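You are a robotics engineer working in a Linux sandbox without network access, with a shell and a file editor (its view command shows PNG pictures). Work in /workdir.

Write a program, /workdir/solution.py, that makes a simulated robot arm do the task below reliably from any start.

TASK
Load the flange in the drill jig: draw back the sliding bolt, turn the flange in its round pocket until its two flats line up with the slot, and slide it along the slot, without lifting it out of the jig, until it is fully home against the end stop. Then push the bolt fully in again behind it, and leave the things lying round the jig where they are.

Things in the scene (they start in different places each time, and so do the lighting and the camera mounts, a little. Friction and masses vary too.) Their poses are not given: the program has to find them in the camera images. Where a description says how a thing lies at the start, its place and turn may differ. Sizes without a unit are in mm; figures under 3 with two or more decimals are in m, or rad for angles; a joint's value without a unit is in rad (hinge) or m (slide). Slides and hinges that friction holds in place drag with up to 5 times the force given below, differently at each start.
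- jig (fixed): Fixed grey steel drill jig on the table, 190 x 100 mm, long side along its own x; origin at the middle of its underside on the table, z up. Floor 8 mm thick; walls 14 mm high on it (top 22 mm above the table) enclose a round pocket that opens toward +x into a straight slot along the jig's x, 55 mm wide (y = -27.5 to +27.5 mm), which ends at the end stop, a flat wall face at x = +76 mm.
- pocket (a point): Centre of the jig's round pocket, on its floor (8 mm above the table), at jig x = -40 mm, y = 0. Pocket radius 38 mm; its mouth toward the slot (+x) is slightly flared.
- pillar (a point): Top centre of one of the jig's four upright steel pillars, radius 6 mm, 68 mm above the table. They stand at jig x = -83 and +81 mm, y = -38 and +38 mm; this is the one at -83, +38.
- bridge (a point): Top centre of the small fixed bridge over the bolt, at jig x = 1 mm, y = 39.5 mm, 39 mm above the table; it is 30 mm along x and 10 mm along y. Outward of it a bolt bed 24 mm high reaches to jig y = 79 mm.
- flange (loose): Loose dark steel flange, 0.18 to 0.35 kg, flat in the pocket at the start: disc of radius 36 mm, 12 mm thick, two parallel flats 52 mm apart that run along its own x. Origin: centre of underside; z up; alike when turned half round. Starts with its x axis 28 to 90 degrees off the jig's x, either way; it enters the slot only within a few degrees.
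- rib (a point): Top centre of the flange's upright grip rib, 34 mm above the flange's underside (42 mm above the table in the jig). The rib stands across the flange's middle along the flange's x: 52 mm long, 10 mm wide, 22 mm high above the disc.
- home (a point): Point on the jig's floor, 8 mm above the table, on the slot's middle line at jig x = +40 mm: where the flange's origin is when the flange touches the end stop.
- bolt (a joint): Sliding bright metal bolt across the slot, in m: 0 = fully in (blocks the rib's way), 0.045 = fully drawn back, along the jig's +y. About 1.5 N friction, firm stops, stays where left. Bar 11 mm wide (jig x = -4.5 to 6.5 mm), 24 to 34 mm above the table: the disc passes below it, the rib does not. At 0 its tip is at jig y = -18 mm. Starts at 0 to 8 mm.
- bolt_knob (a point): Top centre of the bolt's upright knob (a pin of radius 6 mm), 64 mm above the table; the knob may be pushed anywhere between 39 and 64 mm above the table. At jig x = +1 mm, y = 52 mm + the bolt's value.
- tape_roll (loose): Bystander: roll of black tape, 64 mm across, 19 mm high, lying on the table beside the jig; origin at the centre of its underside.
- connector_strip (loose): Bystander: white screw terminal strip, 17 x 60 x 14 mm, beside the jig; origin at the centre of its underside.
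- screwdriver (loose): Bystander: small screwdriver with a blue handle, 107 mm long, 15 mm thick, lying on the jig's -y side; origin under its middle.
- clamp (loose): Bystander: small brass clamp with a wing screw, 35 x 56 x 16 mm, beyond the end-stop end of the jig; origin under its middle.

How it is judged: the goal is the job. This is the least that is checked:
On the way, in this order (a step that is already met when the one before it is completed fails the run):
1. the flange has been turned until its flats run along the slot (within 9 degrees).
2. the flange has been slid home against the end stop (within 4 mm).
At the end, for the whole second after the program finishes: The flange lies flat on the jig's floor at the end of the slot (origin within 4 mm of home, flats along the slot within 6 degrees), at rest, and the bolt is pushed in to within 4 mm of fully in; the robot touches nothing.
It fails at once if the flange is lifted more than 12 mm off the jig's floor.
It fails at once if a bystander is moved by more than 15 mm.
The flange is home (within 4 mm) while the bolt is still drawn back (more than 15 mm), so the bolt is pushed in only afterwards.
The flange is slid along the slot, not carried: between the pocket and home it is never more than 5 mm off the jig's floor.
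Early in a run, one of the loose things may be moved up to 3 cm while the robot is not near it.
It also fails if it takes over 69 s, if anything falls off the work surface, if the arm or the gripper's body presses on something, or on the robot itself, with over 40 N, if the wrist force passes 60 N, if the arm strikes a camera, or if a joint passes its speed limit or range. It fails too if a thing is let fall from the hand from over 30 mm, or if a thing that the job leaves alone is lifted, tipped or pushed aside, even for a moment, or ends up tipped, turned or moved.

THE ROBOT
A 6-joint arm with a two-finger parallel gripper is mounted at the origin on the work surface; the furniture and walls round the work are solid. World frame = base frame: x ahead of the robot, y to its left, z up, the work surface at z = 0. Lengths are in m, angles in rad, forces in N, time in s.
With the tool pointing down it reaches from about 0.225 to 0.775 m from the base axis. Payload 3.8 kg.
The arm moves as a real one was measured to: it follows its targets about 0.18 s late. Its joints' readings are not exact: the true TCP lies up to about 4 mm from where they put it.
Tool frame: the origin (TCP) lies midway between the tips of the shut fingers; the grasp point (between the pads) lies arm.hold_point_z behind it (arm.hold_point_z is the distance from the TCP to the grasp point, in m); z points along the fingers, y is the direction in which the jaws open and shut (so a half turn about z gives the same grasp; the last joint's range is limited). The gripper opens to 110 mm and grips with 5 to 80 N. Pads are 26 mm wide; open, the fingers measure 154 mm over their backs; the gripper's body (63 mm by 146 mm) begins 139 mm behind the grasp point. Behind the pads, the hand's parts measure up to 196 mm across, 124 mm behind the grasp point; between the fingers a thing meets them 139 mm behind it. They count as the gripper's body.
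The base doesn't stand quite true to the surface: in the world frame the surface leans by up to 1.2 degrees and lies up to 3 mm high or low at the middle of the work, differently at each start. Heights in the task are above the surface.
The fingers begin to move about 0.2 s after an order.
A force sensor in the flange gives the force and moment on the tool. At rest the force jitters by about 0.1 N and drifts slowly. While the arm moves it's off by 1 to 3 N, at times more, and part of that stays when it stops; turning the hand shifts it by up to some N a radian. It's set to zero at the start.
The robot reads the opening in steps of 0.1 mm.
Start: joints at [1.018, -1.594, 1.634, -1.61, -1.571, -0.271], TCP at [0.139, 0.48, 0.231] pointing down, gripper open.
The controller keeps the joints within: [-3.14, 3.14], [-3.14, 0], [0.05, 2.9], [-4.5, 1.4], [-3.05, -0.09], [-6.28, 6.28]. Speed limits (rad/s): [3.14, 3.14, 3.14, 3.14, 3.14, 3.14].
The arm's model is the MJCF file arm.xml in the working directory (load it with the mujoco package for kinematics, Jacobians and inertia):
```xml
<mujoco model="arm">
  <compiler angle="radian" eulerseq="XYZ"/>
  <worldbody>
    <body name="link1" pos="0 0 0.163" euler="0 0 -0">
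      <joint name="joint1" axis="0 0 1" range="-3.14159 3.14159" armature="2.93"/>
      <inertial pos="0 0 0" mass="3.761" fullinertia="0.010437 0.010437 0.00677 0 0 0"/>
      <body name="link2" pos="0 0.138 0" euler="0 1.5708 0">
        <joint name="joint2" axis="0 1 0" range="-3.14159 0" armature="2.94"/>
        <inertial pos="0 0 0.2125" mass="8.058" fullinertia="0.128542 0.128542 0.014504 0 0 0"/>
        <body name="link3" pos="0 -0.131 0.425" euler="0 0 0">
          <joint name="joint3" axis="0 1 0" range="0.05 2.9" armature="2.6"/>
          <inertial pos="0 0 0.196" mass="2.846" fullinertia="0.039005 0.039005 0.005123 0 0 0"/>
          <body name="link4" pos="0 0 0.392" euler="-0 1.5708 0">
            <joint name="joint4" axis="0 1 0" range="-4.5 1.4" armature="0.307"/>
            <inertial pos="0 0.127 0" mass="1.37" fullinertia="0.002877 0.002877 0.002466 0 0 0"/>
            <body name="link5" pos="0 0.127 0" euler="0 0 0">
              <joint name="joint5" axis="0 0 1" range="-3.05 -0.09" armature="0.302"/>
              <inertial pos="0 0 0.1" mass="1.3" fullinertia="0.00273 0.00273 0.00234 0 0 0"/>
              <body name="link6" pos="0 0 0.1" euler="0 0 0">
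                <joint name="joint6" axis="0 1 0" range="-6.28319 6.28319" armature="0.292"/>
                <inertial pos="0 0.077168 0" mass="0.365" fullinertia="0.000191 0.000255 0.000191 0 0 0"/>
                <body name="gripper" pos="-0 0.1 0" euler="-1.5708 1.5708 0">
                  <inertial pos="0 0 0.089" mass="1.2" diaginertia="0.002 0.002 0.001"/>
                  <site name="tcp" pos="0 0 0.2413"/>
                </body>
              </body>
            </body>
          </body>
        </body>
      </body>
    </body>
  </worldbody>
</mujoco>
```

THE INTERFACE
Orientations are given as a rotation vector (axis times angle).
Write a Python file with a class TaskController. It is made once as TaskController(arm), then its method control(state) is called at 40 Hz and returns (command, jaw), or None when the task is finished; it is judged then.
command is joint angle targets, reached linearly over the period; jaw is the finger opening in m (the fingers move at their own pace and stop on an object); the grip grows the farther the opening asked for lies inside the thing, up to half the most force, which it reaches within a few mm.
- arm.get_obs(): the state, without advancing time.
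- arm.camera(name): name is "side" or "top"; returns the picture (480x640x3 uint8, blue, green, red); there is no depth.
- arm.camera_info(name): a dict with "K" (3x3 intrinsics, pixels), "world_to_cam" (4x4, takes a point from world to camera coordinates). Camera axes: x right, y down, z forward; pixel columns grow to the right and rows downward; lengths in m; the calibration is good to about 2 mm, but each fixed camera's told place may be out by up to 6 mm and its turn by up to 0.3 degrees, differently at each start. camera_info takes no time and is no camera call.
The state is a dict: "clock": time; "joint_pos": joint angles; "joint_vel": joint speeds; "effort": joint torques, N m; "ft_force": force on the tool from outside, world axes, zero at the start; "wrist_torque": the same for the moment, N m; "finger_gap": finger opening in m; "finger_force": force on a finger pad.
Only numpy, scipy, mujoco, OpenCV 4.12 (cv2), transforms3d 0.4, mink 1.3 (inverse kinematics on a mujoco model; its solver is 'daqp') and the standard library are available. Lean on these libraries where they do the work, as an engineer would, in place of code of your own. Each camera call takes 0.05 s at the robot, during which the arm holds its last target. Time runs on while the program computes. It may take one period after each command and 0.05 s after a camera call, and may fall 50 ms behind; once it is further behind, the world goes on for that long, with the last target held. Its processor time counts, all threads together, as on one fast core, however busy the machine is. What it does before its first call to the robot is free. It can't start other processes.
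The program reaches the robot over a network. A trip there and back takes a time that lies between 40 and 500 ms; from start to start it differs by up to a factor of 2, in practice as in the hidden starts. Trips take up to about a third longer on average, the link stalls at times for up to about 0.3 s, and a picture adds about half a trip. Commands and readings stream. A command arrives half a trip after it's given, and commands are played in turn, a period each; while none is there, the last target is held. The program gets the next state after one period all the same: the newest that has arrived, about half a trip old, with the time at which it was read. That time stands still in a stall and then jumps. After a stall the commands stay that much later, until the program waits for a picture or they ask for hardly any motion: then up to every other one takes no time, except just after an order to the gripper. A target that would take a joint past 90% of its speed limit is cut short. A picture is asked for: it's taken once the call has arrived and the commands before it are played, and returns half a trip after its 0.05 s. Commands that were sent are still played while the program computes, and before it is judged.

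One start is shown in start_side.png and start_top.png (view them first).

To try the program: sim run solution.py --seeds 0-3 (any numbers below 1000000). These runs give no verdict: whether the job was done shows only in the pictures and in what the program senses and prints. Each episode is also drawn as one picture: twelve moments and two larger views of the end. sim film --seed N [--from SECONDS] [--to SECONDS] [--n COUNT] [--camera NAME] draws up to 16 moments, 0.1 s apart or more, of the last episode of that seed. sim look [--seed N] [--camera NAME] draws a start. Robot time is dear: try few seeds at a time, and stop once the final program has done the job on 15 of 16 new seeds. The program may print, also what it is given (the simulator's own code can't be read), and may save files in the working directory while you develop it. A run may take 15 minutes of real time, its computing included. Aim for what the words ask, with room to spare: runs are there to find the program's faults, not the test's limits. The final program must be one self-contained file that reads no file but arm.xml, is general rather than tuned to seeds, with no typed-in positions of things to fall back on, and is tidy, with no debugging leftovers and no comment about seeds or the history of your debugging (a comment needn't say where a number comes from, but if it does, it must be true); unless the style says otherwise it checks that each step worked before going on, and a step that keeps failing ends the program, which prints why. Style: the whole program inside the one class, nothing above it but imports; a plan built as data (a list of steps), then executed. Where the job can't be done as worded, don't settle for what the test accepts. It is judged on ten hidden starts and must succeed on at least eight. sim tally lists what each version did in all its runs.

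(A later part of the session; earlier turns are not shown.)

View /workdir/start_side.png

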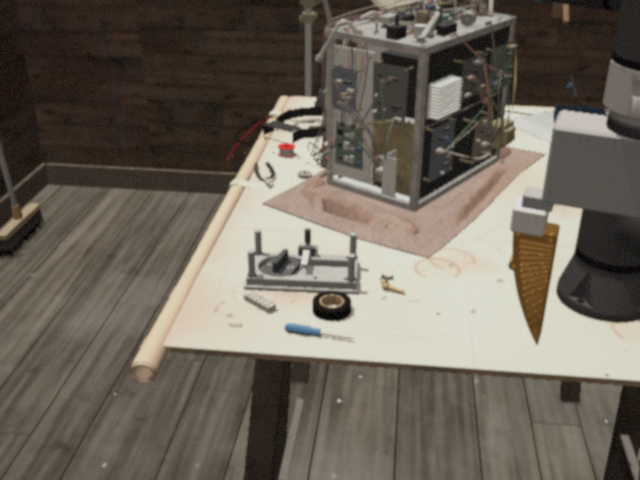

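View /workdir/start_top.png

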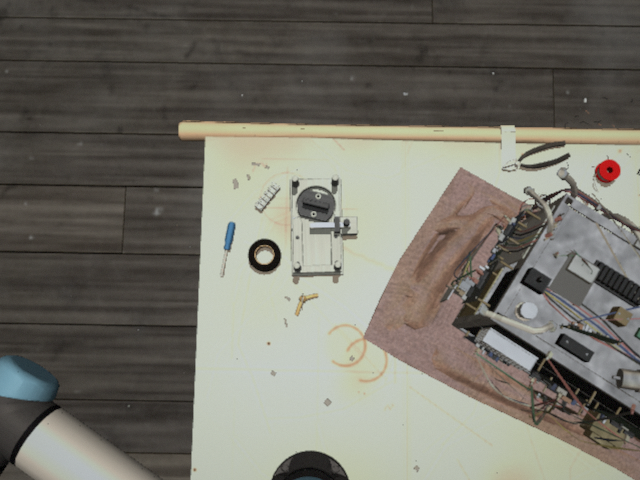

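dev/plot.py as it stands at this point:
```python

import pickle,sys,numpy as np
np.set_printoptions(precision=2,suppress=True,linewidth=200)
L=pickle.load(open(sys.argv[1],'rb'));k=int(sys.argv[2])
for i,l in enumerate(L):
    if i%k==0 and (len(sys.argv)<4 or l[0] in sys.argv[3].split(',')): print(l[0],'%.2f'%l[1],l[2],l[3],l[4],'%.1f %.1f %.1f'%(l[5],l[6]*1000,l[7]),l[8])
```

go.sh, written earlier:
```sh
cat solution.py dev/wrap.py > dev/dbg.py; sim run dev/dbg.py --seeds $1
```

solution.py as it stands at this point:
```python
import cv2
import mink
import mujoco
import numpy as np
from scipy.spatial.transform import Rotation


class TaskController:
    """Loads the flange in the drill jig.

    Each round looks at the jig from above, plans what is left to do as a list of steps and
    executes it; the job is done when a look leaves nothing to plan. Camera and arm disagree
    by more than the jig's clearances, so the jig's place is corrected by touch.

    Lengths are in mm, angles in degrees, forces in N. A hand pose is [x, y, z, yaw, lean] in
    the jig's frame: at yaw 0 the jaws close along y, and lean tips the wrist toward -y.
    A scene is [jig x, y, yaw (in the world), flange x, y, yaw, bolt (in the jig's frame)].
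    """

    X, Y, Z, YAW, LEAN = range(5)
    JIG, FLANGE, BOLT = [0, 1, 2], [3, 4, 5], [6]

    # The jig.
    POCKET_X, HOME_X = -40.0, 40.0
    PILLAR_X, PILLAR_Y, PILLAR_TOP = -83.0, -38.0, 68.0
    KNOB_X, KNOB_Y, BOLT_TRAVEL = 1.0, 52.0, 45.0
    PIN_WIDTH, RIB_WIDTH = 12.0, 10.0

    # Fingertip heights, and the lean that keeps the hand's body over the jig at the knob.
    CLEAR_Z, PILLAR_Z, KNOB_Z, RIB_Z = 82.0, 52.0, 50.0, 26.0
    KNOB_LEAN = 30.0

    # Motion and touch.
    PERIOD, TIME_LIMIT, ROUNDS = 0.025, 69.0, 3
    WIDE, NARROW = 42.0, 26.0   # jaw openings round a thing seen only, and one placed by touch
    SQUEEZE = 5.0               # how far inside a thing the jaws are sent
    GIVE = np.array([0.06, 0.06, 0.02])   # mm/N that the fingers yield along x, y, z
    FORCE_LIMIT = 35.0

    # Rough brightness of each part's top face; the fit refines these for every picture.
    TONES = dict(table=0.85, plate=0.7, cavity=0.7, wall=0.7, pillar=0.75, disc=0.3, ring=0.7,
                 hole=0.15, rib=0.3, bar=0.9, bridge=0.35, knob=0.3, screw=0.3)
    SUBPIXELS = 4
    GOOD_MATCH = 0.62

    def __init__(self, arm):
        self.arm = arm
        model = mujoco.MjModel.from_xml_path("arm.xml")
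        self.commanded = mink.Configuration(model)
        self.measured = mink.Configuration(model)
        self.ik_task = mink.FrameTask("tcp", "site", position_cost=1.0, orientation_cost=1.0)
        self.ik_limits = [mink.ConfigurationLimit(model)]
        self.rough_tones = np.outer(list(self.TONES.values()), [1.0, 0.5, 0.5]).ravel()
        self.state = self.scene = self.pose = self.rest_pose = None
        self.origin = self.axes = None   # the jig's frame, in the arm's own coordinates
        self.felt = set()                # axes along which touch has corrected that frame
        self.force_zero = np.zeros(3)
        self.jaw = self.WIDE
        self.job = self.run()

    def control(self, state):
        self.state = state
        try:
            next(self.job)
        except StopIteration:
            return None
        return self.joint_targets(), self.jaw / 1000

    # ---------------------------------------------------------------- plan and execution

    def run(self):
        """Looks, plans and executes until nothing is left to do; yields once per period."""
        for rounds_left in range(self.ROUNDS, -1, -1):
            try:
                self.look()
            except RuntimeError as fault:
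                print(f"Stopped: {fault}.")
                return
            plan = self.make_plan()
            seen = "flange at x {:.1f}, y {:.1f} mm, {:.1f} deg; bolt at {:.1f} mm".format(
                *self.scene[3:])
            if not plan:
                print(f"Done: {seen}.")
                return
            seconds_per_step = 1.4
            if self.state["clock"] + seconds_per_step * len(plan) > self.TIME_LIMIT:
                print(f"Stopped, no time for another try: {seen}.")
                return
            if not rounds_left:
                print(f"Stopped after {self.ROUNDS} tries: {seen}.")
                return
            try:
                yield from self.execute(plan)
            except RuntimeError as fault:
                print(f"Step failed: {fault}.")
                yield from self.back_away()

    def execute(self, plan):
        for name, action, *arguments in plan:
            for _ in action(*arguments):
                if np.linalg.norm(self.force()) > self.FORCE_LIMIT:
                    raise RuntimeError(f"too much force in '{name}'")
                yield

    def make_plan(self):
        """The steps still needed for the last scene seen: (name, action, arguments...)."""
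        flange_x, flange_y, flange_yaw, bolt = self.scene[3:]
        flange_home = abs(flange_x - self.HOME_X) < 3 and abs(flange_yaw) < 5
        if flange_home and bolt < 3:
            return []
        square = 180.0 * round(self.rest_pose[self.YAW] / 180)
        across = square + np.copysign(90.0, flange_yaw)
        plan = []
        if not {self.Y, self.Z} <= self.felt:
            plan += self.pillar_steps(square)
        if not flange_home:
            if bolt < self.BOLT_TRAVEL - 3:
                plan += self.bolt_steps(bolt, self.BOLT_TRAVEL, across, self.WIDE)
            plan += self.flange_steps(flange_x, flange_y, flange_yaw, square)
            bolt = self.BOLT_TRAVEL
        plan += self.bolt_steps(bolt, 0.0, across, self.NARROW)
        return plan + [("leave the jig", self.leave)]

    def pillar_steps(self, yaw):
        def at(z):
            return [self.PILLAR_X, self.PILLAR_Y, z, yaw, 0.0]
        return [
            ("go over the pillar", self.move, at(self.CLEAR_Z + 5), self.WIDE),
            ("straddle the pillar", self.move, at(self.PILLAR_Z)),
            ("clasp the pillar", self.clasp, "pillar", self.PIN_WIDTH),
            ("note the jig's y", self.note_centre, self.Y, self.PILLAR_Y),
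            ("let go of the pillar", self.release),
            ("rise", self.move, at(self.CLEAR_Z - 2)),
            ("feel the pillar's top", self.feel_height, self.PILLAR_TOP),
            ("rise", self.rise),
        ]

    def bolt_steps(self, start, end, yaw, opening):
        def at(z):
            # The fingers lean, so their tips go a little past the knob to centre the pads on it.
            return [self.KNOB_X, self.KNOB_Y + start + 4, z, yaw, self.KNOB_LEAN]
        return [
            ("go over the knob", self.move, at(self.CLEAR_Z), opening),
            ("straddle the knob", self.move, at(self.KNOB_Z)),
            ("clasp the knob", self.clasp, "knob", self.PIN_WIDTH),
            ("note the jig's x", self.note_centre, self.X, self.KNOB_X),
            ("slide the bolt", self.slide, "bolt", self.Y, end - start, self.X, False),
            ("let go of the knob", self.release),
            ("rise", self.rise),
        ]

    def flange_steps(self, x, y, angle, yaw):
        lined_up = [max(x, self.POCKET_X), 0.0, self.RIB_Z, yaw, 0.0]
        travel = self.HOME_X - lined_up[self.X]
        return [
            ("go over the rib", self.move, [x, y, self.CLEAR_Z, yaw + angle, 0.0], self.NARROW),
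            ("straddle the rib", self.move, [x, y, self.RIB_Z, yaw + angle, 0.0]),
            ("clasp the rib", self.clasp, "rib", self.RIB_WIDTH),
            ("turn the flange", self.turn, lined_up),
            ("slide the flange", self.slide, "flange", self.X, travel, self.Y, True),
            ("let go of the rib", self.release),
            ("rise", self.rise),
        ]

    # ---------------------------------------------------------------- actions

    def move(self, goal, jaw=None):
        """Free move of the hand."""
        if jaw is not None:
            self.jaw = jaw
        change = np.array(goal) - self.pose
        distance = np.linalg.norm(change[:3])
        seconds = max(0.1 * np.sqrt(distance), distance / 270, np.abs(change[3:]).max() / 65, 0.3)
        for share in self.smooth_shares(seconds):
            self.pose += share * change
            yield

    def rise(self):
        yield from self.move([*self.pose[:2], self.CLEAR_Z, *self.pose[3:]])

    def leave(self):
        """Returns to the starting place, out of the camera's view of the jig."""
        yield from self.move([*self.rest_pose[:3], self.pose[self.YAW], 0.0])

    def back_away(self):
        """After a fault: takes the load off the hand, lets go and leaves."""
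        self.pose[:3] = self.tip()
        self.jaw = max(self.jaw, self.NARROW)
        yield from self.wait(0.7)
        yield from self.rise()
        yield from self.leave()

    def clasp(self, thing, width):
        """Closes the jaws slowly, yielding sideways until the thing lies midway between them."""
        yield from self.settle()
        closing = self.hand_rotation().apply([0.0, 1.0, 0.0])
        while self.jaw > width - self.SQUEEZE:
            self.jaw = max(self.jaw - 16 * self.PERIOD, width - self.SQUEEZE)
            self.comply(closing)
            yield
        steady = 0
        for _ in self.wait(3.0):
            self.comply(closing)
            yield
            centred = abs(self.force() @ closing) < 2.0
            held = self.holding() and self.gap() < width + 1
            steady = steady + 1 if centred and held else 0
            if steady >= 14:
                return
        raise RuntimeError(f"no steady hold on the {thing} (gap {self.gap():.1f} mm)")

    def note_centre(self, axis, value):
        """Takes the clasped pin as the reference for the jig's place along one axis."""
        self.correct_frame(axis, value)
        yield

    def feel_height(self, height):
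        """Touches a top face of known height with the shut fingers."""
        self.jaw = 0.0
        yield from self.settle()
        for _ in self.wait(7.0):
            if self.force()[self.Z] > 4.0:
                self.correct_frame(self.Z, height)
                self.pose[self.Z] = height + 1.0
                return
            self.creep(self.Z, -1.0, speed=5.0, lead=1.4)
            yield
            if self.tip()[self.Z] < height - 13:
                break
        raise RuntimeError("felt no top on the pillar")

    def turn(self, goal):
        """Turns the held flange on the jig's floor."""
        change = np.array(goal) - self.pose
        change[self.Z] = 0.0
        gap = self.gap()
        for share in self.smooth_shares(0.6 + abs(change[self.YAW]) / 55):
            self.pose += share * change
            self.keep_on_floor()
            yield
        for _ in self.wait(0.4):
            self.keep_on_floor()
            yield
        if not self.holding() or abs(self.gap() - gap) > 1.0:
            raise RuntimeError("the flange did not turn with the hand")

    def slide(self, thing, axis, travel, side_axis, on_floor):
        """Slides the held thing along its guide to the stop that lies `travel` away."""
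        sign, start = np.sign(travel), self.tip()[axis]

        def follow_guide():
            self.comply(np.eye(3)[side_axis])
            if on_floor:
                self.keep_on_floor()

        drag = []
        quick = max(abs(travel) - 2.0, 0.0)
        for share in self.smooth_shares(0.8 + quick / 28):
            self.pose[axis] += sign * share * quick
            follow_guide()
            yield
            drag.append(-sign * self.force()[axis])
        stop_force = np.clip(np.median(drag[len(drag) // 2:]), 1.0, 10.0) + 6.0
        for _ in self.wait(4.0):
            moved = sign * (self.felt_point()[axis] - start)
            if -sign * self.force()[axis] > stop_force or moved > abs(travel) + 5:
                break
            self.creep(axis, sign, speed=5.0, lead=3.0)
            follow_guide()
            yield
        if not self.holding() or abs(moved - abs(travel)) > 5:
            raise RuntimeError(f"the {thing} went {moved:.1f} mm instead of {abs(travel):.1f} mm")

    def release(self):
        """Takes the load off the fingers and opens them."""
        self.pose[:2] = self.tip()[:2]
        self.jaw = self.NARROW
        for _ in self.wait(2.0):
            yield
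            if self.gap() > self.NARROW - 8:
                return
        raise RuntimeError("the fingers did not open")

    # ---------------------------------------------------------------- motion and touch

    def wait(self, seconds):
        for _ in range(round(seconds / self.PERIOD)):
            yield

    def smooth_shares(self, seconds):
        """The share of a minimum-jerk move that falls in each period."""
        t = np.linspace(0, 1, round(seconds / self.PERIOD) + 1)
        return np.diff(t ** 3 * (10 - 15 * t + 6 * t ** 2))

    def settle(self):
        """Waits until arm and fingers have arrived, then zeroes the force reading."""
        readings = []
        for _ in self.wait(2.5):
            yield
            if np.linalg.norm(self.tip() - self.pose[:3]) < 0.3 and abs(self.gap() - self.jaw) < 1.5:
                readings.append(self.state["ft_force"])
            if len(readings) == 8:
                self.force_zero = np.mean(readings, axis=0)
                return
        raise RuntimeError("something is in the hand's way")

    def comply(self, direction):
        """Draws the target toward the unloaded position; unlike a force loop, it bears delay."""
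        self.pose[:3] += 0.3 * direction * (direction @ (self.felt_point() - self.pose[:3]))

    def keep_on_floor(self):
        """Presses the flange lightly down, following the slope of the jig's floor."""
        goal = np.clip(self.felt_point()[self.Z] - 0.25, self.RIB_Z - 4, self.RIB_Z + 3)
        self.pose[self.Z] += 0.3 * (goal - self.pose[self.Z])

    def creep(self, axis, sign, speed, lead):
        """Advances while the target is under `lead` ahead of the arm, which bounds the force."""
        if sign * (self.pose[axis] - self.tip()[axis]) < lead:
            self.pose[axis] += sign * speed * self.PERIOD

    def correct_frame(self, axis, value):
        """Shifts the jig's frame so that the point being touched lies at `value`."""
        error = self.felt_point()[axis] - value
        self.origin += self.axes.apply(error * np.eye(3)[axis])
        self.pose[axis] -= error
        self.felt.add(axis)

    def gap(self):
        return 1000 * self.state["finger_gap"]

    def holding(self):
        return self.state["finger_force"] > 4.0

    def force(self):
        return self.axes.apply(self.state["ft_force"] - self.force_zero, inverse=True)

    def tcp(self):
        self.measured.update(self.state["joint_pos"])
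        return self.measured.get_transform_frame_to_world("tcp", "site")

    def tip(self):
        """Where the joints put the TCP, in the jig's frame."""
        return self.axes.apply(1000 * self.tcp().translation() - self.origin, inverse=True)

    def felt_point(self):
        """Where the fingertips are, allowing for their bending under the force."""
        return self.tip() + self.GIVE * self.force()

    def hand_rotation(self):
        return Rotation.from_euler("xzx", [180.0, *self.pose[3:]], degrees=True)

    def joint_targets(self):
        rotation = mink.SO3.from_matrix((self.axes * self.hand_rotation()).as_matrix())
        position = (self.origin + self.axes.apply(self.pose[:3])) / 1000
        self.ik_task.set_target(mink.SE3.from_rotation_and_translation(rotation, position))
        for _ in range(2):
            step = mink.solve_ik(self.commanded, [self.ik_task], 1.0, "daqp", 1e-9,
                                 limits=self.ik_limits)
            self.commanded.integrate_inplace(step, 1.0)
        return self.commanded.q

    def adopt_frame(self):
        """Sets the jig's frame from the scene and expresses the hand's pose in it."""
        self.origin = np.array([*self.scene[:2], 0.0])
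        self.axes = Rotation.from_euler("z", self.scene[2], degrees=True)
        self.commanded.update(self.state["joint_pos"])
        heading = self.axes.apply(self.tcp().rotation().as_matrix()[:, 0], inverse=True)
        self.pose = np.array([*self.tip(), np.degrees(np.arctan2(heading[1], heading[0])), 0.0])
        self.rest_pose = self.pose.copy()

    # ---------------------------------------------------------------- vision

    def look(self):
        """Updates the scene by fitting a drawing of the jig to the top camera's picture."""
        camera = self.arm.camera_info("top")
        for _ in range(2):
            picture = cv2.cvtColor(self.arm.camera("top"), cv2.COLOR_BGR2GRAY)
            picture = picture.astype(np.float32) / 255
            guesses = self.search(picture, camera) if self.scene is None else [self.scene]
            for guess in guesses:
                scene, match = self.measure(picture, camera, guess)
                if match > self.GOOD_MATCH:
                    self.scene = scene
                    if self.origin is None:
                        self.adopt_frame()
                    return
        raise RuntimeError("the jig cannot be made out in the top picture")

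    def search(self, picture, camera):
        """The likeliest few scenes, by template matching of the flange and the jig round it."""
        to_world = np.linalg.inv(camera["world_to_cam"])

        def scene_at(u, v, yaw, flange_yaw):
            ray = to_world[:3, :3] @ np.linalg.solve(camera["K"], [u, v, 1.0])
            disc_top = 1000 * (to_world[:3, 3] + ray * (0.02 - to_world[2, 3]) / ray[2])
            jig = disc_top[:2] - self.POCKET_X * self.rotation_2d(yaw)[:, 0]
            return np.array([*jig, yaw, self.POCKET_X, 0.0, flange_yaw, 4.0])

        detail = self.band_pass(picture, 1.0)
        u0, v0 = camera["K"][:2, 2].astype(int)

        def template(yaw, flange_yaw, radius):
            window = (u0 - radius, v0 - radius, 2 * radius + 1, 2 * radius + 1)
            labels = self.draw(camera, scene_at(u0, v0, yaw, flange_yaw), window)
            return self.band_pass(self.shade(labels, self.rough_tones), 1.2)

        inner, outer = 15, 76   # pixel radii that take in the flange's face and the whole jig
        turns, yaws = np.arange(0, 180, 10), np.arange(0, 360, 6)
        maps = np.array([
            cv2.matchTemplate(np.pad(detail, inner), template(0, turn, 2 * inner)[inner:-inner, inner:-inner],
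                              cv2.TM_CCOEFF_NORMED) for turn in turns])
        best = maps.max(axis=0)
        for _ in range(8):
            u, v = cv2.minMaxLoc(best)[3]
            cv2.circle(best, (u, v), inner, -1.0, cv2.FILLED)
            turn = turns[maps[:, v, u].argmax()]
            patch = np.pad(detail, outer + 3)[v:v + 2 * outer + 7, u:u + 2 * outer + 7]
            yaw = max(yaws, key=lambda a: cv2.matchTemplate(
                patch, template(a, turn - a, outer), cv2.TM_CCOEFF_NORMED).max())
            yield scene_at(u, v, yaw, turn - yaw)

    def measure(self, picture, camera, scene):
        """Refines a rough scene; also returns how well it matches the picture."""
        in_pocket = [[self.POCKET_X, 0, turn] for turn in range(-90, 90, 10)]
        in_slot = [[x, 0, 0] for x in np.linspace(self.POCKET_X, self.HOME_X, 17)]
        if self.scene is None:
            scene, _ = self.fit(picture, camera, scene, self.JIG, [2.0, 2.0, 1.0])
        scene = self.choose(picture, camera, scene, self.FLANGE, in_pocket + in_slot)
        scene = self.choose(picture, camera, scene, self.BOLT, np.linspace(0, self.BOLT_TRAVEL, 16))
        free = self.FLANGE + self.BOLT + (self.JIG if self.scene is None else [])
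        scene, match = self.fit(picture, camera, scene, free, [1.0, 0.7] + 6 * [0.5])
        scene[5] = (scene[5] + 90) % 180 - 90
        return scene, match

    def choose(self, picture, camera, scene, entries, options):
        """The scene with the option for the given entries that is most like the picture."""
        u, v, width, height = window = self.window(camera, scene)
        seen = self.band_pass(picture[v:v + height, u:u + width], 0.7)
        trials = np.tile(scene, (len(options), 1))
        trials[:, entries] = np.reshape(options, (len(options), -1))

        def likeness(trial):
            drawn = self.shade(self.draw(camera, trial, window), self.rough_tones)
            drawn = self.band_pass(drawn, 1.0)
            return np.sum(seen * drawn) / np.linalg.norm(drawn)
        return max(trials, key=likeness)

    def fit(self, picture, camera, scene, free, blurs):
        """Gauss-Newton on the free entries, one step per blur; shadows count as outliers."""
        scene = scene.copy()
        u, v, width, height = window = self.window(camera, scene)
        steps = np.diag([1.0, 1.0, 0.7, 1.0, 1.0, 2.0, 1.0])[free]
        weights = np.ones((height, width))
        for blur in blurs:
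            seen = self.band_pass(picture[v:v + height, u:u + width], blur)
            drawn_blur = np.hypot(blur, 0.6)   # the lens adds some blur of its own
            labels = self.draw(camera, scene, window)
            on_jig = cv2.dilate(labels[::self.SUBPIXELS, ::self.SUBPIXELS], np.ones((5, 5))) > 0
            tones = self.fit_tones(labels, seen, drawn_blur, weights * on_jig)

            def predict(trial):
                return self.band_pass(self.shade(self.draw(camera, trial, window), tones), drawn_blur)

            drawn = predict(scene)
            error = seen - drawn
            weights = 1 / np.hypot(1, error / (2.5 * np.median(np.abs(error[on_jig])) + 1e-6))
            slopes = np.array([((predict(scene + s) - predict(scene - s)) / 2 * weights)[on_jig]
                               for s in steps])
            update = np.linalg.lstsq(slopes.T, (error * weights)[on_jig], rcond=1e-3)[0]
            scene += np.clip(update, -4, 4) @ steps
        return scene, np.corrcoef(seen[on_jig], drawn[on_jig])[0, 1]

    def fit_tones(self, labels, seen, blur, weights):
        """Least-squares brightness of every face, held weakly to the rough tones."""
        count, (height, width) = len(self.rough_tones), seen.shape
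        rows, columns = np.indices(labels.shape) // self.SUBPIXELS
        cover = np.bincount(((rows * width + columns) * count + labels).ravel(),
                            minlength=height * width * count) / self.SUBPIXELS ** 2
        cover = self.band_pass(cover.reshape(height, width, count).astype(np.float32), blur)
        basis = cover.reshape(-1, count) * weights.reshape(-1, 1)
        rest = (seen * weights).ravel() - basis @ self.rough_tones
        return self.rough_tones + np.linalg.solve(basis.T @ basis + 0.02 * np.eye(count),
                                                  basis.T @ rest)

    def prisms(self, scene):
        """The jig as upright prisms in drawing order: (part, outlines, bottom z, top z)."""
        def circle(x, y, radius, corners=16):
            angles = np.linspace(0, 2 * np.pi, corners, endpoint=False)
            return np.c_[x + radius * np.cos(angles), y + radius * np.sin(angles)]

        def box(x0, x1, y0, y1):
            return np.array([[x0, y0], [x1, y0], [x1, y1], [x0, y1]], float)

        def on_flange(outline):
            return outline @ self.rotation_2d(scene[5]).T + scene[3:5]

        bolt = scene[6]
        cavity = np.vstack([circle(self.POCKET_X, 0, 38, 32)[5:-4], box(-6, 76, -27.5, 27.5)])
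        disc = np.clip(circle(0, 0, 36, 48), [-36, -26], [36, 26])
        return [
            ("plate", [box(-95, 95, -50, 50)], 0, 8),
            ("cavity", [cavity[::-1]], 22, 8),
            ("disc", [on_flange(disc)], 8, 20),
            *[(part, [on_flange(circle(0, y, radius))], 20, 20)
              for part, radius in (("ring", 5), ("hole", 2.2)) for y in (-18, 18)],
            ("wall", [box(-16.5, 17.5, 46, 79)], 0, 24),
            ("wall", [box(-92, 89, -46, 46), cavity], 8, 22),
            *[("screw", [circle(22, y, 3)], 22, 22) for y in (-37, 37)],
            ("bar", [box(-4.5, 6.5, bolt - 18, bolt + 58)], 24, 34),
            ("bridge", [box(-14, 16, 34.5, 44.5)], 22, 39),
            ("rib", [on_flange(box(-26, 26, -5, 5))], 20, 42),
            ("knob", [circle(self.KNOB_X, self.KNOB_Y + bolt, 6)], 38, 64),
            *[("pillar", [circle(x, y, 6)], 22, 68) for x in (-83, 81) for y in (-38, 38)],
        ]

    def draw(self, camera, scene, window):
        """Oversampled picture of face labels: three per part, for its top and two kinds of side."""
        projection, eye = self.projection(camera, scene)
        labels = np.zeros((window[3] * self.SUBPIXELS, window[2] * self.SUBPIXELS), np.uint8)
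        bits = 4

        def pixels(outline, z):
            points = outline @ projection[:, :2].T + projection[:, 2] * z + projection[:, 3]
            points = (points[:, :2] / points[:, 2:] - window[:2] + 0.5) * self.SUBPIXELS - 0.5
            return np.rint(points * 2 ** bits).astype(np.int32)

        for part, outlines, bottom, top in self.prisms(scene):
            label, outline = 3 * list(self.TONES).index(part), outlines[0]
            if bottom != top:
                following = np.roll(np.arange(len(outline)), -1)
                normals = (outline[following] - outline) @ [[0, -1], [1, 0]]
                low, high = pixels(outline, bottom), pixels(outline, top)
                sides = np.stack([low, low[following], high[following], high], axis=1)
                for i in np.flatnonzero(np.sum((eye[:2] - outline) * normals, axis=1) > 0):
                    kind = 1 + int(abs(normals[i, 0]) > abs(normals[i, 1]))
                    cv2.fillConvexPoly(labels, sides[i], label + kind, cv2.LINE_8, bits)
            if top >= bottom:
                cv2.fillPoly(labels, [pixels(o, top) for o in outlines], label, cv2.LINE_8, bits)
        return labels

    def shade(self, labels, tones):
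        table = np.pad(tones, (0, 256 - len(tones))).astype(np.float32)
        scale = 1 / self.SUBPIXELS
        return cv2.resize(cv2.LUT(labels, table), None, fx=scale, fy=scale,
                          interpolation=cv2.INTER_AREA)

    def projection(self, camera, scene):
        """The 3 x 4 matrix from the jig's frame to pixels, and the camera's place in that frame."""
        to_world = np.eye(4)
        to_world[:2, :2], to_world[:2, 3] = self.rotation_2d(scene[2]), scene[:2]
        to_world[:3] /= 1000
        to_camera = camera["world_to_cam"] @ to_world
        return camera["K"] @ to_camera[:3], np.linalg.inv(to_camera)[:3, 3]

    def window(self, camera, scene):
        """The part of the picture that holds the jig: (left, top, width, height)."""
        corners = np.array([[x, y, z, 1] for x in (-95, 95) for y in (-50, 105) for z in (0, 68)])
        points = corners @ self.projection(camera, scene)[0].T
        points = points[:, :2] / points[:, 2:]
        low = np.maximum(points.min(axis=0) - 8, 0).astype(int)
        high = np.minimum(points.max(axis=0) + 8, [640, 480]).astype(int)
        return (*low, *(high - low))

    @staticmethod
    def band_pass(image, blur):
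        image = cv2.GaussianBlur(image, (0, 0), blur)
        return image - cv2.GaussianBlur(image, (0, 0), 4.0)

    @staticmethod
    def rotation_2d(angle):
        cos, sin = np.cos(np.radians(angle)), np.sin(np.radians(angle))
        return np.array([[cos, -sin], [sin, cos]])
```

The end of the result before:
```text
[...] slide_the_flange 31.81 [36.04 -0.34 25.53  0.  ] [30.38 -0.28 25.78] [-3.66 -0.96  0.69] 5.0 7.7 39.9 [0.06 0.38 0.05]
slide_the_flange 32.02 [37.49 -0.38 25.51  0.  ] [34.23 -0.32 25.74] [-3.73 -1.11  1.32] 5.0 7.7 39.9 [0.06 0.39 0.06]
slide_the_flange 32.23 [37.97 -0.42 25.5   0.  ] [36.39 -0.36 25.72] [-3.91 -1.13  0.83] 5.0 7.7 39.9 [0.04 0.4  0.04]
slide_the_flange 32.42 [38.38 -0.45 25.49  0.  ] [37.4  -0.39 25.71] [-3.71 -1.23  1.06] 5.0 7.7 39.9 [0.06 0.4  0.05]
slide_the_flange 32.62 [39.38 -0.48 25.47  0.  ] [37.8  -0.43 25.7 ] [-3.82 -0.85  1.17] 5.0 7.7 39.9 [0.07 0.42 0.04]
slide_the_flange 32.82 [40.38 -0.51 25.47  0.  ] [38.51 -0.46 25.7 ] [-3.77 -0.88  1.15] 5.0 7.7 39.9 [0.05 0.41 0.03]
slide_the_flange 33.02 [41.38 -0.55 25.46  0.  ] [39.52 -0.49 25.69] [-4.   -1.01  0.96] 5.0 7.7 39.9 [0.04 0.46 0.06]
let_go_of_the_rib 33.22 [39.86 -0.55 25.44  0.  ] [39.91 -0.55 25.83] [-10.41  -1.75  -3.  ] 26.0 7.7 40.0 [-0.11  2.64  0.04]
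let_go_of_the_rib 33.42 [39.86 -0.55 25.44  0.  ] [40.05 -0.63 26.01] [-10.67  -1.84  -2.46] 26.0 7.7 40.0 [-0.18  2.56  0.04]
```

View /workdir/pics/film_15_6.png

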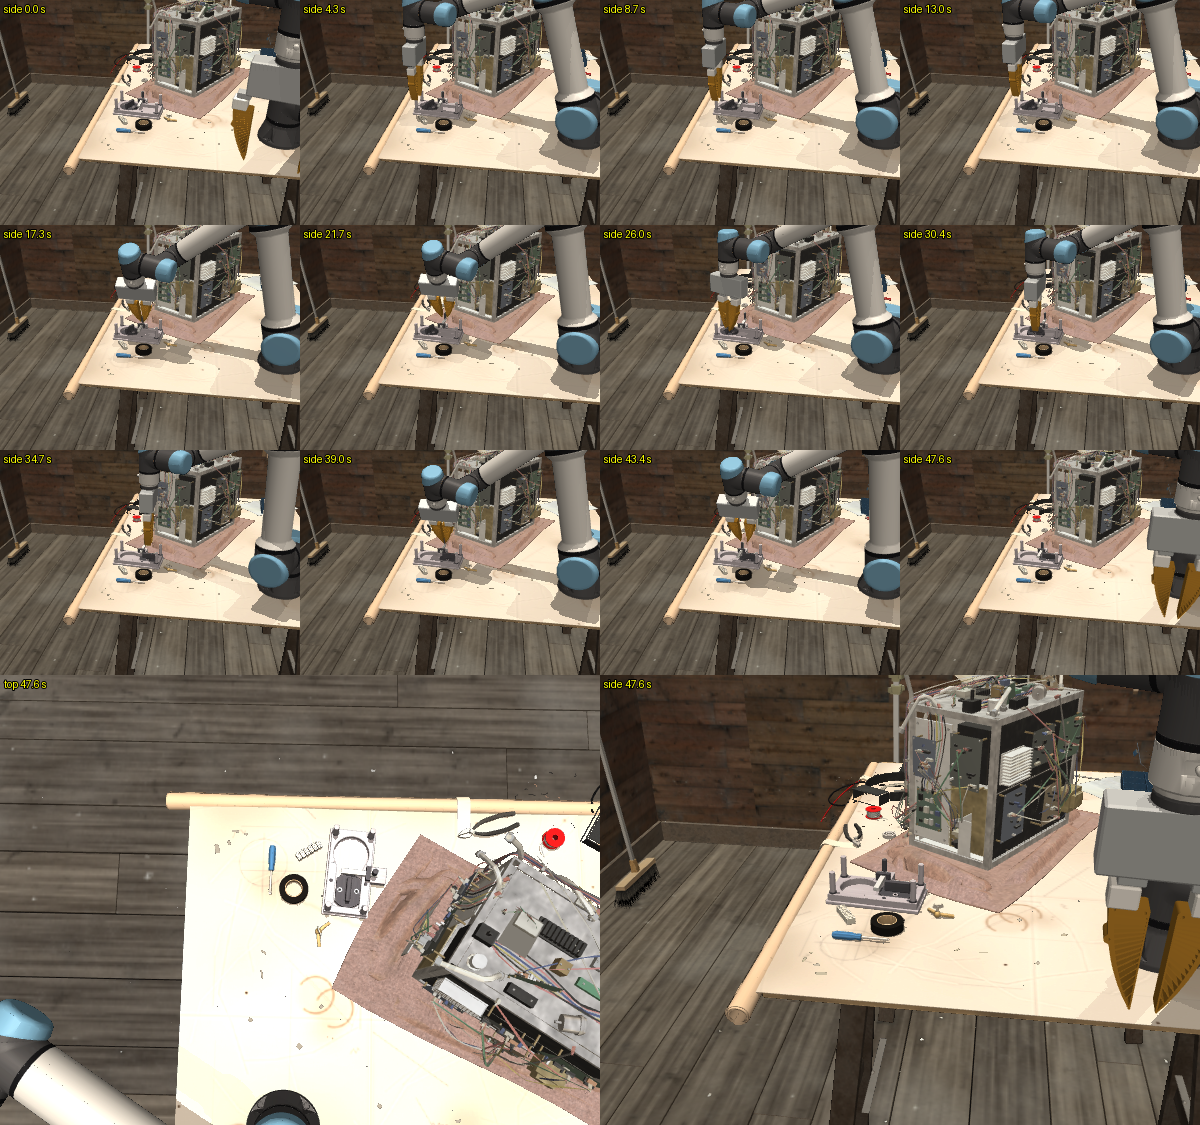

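```bash
cd /workdir; python dev/plot.py data/log_532_130.pk 1 | awk '$2>12.05 && $2<12.75' | cut -c1-130
```

```text
feel_the_pillar's_top 12.08 [-83.   -38.    67.25   0.  ] [-83.   -38.    68.64] [ 0.3  -0.21  1.32] 0.0 0.4 0.1 [ 0.19  0.14 -0.2
feel_the_pillar's_top 12.11 [-83.   -38.    67.13   0.  ] [-83.01 -38.    68.53] [ 0.27 -0.28  1.6 ] 0.0 0.4 0.3 [ 0.17  0.11 -0.2
feel_the_pillar's_top 12.14 [-83. -38.  67.   0.] [-83.03 -37.99  68.39] [0.38 0.2  2.21] 0.0 0.4 0.7 [ 0.16  0.06 -0.23]
feel_the_pillar's_top 12.16 [-83.   -38.    66.88   0.  ] [-83.05 -37.98  68.34] [ 0.49 -0.16  2.68] 0.0 0.4 0.9 [ 0.15  0.03 -0.2
feel_the_pillar's_top 12.19 [-83.   -38.    66.75   0.  ] [-83.07 -37.97  68.22] [ 0.62 -0.3   3.46] 0.0 0.4 1.3 [ 0.14 -0.06 -0.2
rise 12.21 [-83.   -38.    69.04   0.  ] [-83.09 -37.98  67.91] [0.85 0.08 4.44] 0.0 0.4 1.5 [ 0.12 -0.09 -0.25]
rise 12.22 [-83.  -38.   69.3   0. ] [-83.1  -37.97  67.86] [ 0.86 -0.32  4.52] 0.0 0.4 1.7 [ 0.13 -0.13 -0.24]
rise 12.22 [-83.  -38.   69.9   0. ] [-83.1  -37.97  67.86] [ 0.86 -0.32  4.52] 0.0 0.4 1.7 [ 0.13 -0.13 -0.24]
rise 12.22 [-83.   -38.    70.88   0.  ] [-83.1  -37.97  67.86] [ 0.86 -0.32  4.52] 0.0 0.4 1.7 [ 0.13 -0.13 -0.24]
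rise 12.22 [-83.  -38.   72.2   0. ] [-83.1  -37.97  67.86] [ 0.86 -0.32  4.52] 0.0 0.4 1.7 [ 0.13 -0.13 -0.24]
rise 12.22 [-83.   -38.    73.78   0.  ] [-83.1  -37.97  67.86] [ 0.86 -0.32  4.52] 0.0 0.4 1.7 [ 0.13 -0.13 -0.24]
rise 12.22 [-83.  -38.   75.5   0. ] [-83.1  -37.97  67.86] [ 0.86 -0.32  4.52] 0.0 0.4 1.7 [ 0.13 -0.13 -0.24]
rise 12.38 [-83.   -38.    77.22   0.  ] [-83.22 -37.94  67.41] [ 2.27 -0.05  8.74] 0.0 0.4 3.7 [ 0.02 -0.53 -0.25]
rise 12.40 [-83.  -38.   78.8   0. ] [-83.23 -37.95  67.38] [ 2.59 -0.59  8.88] 0.0 0.4 3.8 [ 0.01 -0.58 -0.24]
rise 12.44 [-83.   -38.    80.12   0.  ] [-83.26 -37.93  67.33] [ 2.25 -0.33  9.71] 0.0 0.4 4.1 [-0.02 -0.64 -0.24]
rise 12.46 [-83.  -38.   81.1   0. ] [-83.26 -37.93  67.32] [ 2.5  -0.61  9.51] 0.0 0.4 4.2 [-0.   -0.65 -0.24]
rise 12.49 [-83.  -38.   81.7   0. ] [-83.19 -37.96  67.41] [ 1.86 -0.29  8.23] 0.0 0.4 3.7 [ 0.   -0.55 -0.24]
rise 12.52 [-83.   -38.    81.96   0.  ] [-83.17 -37.96  67.66] [ 1.6  -0.23  5.98] 0.0 0.4 2.5 [ 0.06 -0.41 -0.25]
rise 12.53 [-83. -38.  82.   0.] [-83.15 -37.97  67.86] [ 1.13 -0.04  4.73] 0.0 0.4 1.7 [ 0.09 -0.25 -0.26]
go_over_the_knob 12.56 [-83.   -37.99  82.     0.01] [-83.09 -37.98  68.2 ] [ 0.41 -0.09  1.92] 42.0 0.4 0.6 [ 0.14 -0.03 -0.26]
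go_over_the_knob 12.59 [-82.96 -37.95  82.     0.04] [-83.   -38.    68.77] [-0.49  0.37  0.63] 42.0 0.4 0.0 [ 0.19  0.14 -0.25]
go_over_the_knob 12.61 [-82.87 -37.85  82.     0.13] [-82.97 -38.01  69.17] [-0.37  0.53  0.34] 42.0 0.4 0.0 [ 0.19  0.15 -0.26]
go_over_the_knob 12.63 [-82.71 -37.66  82.     0.31] [-82.92 -38.02  69.92] [-0.4   0.41  0.41] 42.0 0.4 0.0 [ 0.21  0.11 -0.24]
go_over_the_knob 12.66 [-82.45 -37.35  82.     0.59] [-82.91 -38.02  70.86] [0.03 0.14 0.35] 42.0 0.4 0.0 [ 0.2   0.11 -0.25]
go_over_the_knob 12.67 [-82.08 -36.91  82.     0.99] [-82.91 -38.02  71.22] [ 0.5   0.51 -0.19] 42.0 0.4 0.0 [ 0.2   0.11 -0.25]
go_over_the_knob 12.71 [-81.58 -36.32  82.     1.52] [-82.93 -38.01  73.21] [ 0.61 -0.17  0.3 ] 42.0 0.4 0.0 [ 0.21  0.13 -0.25]
go_over_the_knob 12.73 [-80.95 -35.57  82.     2.2 ] [-82.97 -38.01  74.51] [0.66 0.15 0.17] 42.0 0.4 0.0 [ 0.2   0.11 -0.24]
```

```bash
cd /workdir; python - <<'E'
import pickle,numpy as np
np.set_printoptions(precision=2,suppress=True,linewidth=200)
L=pickle.load(open('data/log_532_130.pk','rb'))
F=np.array([np.linalg.norm(l[4]) for l in L])
for i in np.argsort(-F)[:6]: print(L[i][:5])
T=np.array([l[1] for l in L])
for i in np.flatnonzero(np.diff(T)>.1): print('gap',L[i][0],T[i],T[i+1],L[i][4],L[i+1][4])
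E
```

```text
('let_go_of_the_knob', 21.4833, array([  0.89, 101.59,  50.  ,  90.  ]), array([  0.83, 101.96,  49.88]), array([  8.18, -23.05,  13.83]))
('let_go_of_the_knob', 21.4583, array([  0.89, 101.59,  50.  ,  90.  ]), array([  0.83, 101.92,  49.89]), array([  7.75, -22.06,  13.33]))
('let_go_of_the_knob', 21.5083, array([  0.89, 101.59,  50.  ,  90.  ]), array([  0.81, 101.87,  49.88]), array([  7.61, -21.89,  13.14]))
('let_go_of_the_knob', 21.4167, array([  0.89, 101.59,  50.  ,  90.  ]), array([  0.84, 101.86,  49.9 ]), array([  6.98, -20.24,  11.8 ]))
('let_go_of_the_knob', 21.3917, array([  0.89, 101.59,  50.  ,  90.  ]), array([  0.85, 101.83,  49.91]), array([  6.43, -19.3 ,  11.35]))
('let_go_of_the_knob', 21.3833, array([  0.89, 101.59,  50.  ,  90.  ]), array([  0.85, 101.81,  49.91]), array([  6.1 , -18.72,  11.02]))
gap go_over_the_pillar 0.0 0.7833 [0. 0. 0.] [ 0.2  -0.07 -0.1 ]
gap go_over_the_pillar 0.95 1.1917 [-0.02 -0.04 -0.09] [ 0.28 -0.12  0.28]
gap feel_the_pillar's_top 10.4833 10.6083 [ 0.06 -0.43  1.  ] [0.33 0.03 0.78]
gap rise 12.225 12.3833 [ 0.86 -0.32  4.52] [ 2.27 -0.05  8.74]
gap clasp_the_knob 14.5917 14.8333 [ 4.7  -5.17 -1.39] [ 5.01 -4.31 -1.69]
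gap clasp_the_knob 17.05 17.2083 [ 0.11 -0.31  0.3 ] [ 0.41 -0.24  0.33]
gap slide_the_bolt 20.15 20.3417 [ 1.52 -5.8   2.89] [ 1.72 -5.4   2.72]
gap clasp_the_rib 26.0083 26.1167 [ 0.28 -0.37 -0.03] [ 0.2  -0.3  -0.05]
gap slide_the_flange 30.8417 30.9583 [-5.61  3.23  2.79] [-5.09  3.5   3.23]
gap clasp_the_knob 36.4 36.6083 [ 1.61  1.3  -3.37] [ 2.05  1.53 -2.64]
gap slide_the_bolt 40.75 40.8667 [-0.77  4.83 -3.4 ] [-1.51  4.62 -2.9 ]
gap leave_the_jig 43.5917 43.775 [-0.91  0.39 -0.9 ] [ 0.81 -2.99 -0.51]
```

```bash
cd /workdir; python - <<'E'
s=open('solution.py').read()
def rep(a,b):
    global s
    assert s.count(a)==1,a
    s=s.replace(a,b)
rep("self.creep(axis, sign, speed=5.0, lead=3.0)","self.creep(axis, sign, speed=3.5, lead=1.8)")
rep("""        for _ in self.wait(4.0):
            moved""","""        for _ in self.wait(5.0):
            moved""")
rep("""        travel = self.HOME_X - lined_up[self.X]
""","""        travel = self.HOME_X - max(x, self.ENTERED_X)
""")
rep("""    POCKET_X, HOME_X = -40.0, 40.0
""","""    POCKET_X, HOME_X = -40.0, 40.0
    ENTERED_X = -25.0   # from here on the flange's flats lie between the slot's walls
""")
rep("""            ("slide the flange",""","""            ("enter the slot", self.enter_slot),
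            ("slide the flange",""")
rep("""[x, y, self.CLEAR_Z, yaw + angle, 0.0], self.NARROW),""","""[x, y, self.CLEAR_Z, yaw + angle, 0.0], self.MEDIUM),""")
rep("""    WIDE, NARROW = 42.0, 26.0   # jaw openings round a thing seen only, and one placed by touch
    SQUEEZE = 5.0               # how far inside a thing the jaws are sent
""","""    WIDE, MEDIUM, NARROW = 42.0, 32.0, 26.0   # jaw openings; wider where a thing's place is unsure
    SQUEEZE = 5.0   # how far inside a thing the jaws are sent
""")
rep("""            raise RuntimeError("the flange did not turn with the hand")
""","""            raise RuntimeError("the flange did not turn with the hand")
        self.force_zero[:2] = self.state["ft_force"][:2]   # turning shifts the sensor's zero

    def enter_slot(self):
        \"\"\"Eases the flange through the slot's mouth, where it could jam.\"\"\"
        for _ in self.wait(4.0):
            if self.tip()[self.X] > self.ENTERED_X:
                return
            if self.force()[self.X] < -18.0:
                break
            self.creep(self.X, 1.0, speed=9.0, lead=3.0)
            self.comply(np.eye(3)[self.Y])
            self.keep_on_floor()
            yield
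        raise RuntimeError("the flange jams in the slot's mouth")
""")
rep("quick = max(abs(travel) - 2.0, 0.0)","quick = max(abs(travel) - 2.0 - sign * (self.pose[axis] - start), 0.0)")
rep("self.felt_point()[self.Z] - 0.25","self.felt_point()[self.Z] - 0.35")
open('solution.py','w').write(s)
w=open('dev/wrap.py').read().replace("'feel')","'feel','enter')").replace("print(f)","print(f);i=np.argmax([np.linalg.norm(l[4]) for l in s.log]);print('peak',s.log[i][0],s.log[i][4])")
open('dev/wrap.py','w').write(w)
E
sh dev/go.sh 102,114,117,123
```

```text
seed 102: ran (41.88 s, 1.38 s of it while the program computed)
  peaks (forces smoothed over 0.04 s; joint_speed as a share of its limit): {'wrist_N': 21.88, 'joint_speed': 0.67}
  printed:
    look [ 442.4 -152.1  169.3  -39.6   -0.4  -82.2    9.4] 0.0
    clasp the pillar       4.4-8.5 felt [-83.  -35.4  52.1] F [-1.6 -1.4 -3.9] [ 0.4 14.3  1.5] gap 7.8 ff 37.4
       corr 1 2.56
       corr 2 -3.11
    feel the pillar's top  9.4-13.9 felt [-83. -38.  68.] F [-0.5 -0.6 -1.5] [0.9 0.7 3.8] gap 0.4 ff 1.7
    Step failed: no steady hold on the knob (gap 8.1 mm).
    look [ 442.4 -152.1  169.3  -39.6   -0.4  -82.3    9.3] 26.1
    Step failed: no steady hold on the knob (gap 8.1 mm).
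    look [ 442.4 -152.1  169.3  -39.6   -0.4  -82.3    8.9] 39.8
    Stopped, no time for another try: flange at x -39.6, y -0.4 mm, -82.3 deg; bolt at 8.9 mm.
    /workdir/data/log_442_152.pk
    peak clasp_the_knob [19.9 -3.8  9.1]
seed 114: stopped at 23.89 s: the arm or the gripper's body pressed on something with over 40 N (arm forearm on machine_c39) (23.89 s, 0.82 s of it while the program computed)
  peaks (forces smoothed over 0.04 s; joint_speed as a share of its limit): {'wrist_N': 19.42, 'joint_speed': 0.6}
  printed:
    look [ 477.  -211.9  197.   -40.     0.8  -87.9    8. ] 0.0
    clasp the pillar       4.4-7.9 felt [-83.  -43.3  51.7] F [ -1.1 -15.7  -4.9] [3.1 2.8 6.7] gap 7.9 ff 37.9
       corr 1 -5.31
       corr 2 0.56
    feel the pillar's top  8.8-12.1 felt [-83.1 -37.9  68. ] F [-0.6 -0.6 -1.3] [1.1 0.9 3.8] gap 0.4 ff 1.6
    clasp the knob         14.4-17.9 felt [-11.2  63.8  50.1] F [-16.5  -4.1  -5.7] [5.  2.1 1.2] gap 8.2 ff 40.0
       corr 0 -12.20
    slide the bolt         17.9-21.0 felt [  0.7 101.3  50.7] F [-0.2 -6.5  0.7] [ 2.6 -1.   7.6] gap 8.2 ff 40.0
seed 117: stopped at 25.53 s: the arm or the gripper's body pressed on something with over 40 N (arm forearm on machine_c39) (25.53 s, 0.77 s of it while the program computed)
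  peaks (forces smoothed over 0.04 s; joint_speed as a share of its limit): {'wrist_N': 20.84, 'joint_speed': 0.64}
  printed:
    look [ 504.6 -220.3  173.7  -40.3   -0.3   76.4    1. ] 0.0
    clasp the pillar       4.7-8.3 felt [-83.  -37.5  52. ] F [-0.6 -0.4 -0.4] [10.7  3.   1.2] gap 7.9 ff 40.0
       corr 1 0.45
       corr 2 -1.69
    feel the pillar's top  9.2-13.1 felt [-83.1 -38.   68. ] F [-0.7 -0.9 -1.3] [0.7 0.6 2.7] gap 0.4 ff 3.2
    clasp the knob         15.4-19.3 felt [-6.1 56.8 50.3] F [-19.1  -3.7  -8.5] [3.1 3.1 4. ] gap 7.9 ff 40.0
       corr 0 -7.07
    slide the bolt         19.3-22.6 felt [  0.9 100.1  49.8] F [-0.2 -8.9 -0.5] [ 2.4 -1.9  3.5] gap 7.9 ff 40.0
seed 123: stopped at 26.43 s: the arm or the gripper's body pressed on something with over 40 N (arm forearm on machine_c39) (26.43 s, 0.48 s of it while the program computed)
  peaks (forces smoothed over 0.04 s; joint_speed as a share of its limit): {'wrist_N': 15.63, 'joint_speed': 0.65}
  printed:
    look [ 531.1 -219.6  161.7  -41.2   -0.1   63.1    7.9] 0.0
    clasp the pillar       4.4-8.3 felt [-83.1 -33.2  52. ] F [-1.  -1.2 -2.9] [ 2.1 14.4  0.6] gap 8.1 ff 40.0
       corr 1 4.83
       corr 2 -0.34
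    feel the pillar's top  9.2-13.1 felt [-83. -38.  68.] F [-0.6 -0.5 -1.3] [0.7 0.9 3.8] gap 0.4 ff 1.7
    clasp the knob         15.3-19.5 felt [ 2.1 64.1 49.8] F [-4.9 -1.8 -3.7] [9.4 2.4 4.7] gap 8.2 ff 40.0
       corr 0 1.13
    slide the bolt         19.6-23.4 felt [  1.  102.3  49.7] F [ -1.5 -10.6  -2.7] [2.2 2.1 3.2] gap 8.2 ff 40.0
seed 102 drawn, picture: /workdir/pics/film_19_102.png
seed 114 drawn, picture: /workdir/pics/film_19_114.png
seed 117 drawn, picture: /workdir/pics/film_19_117.png
seed 123 drawn, picture: /workdir/pics/film_19_123.png
4 run
```

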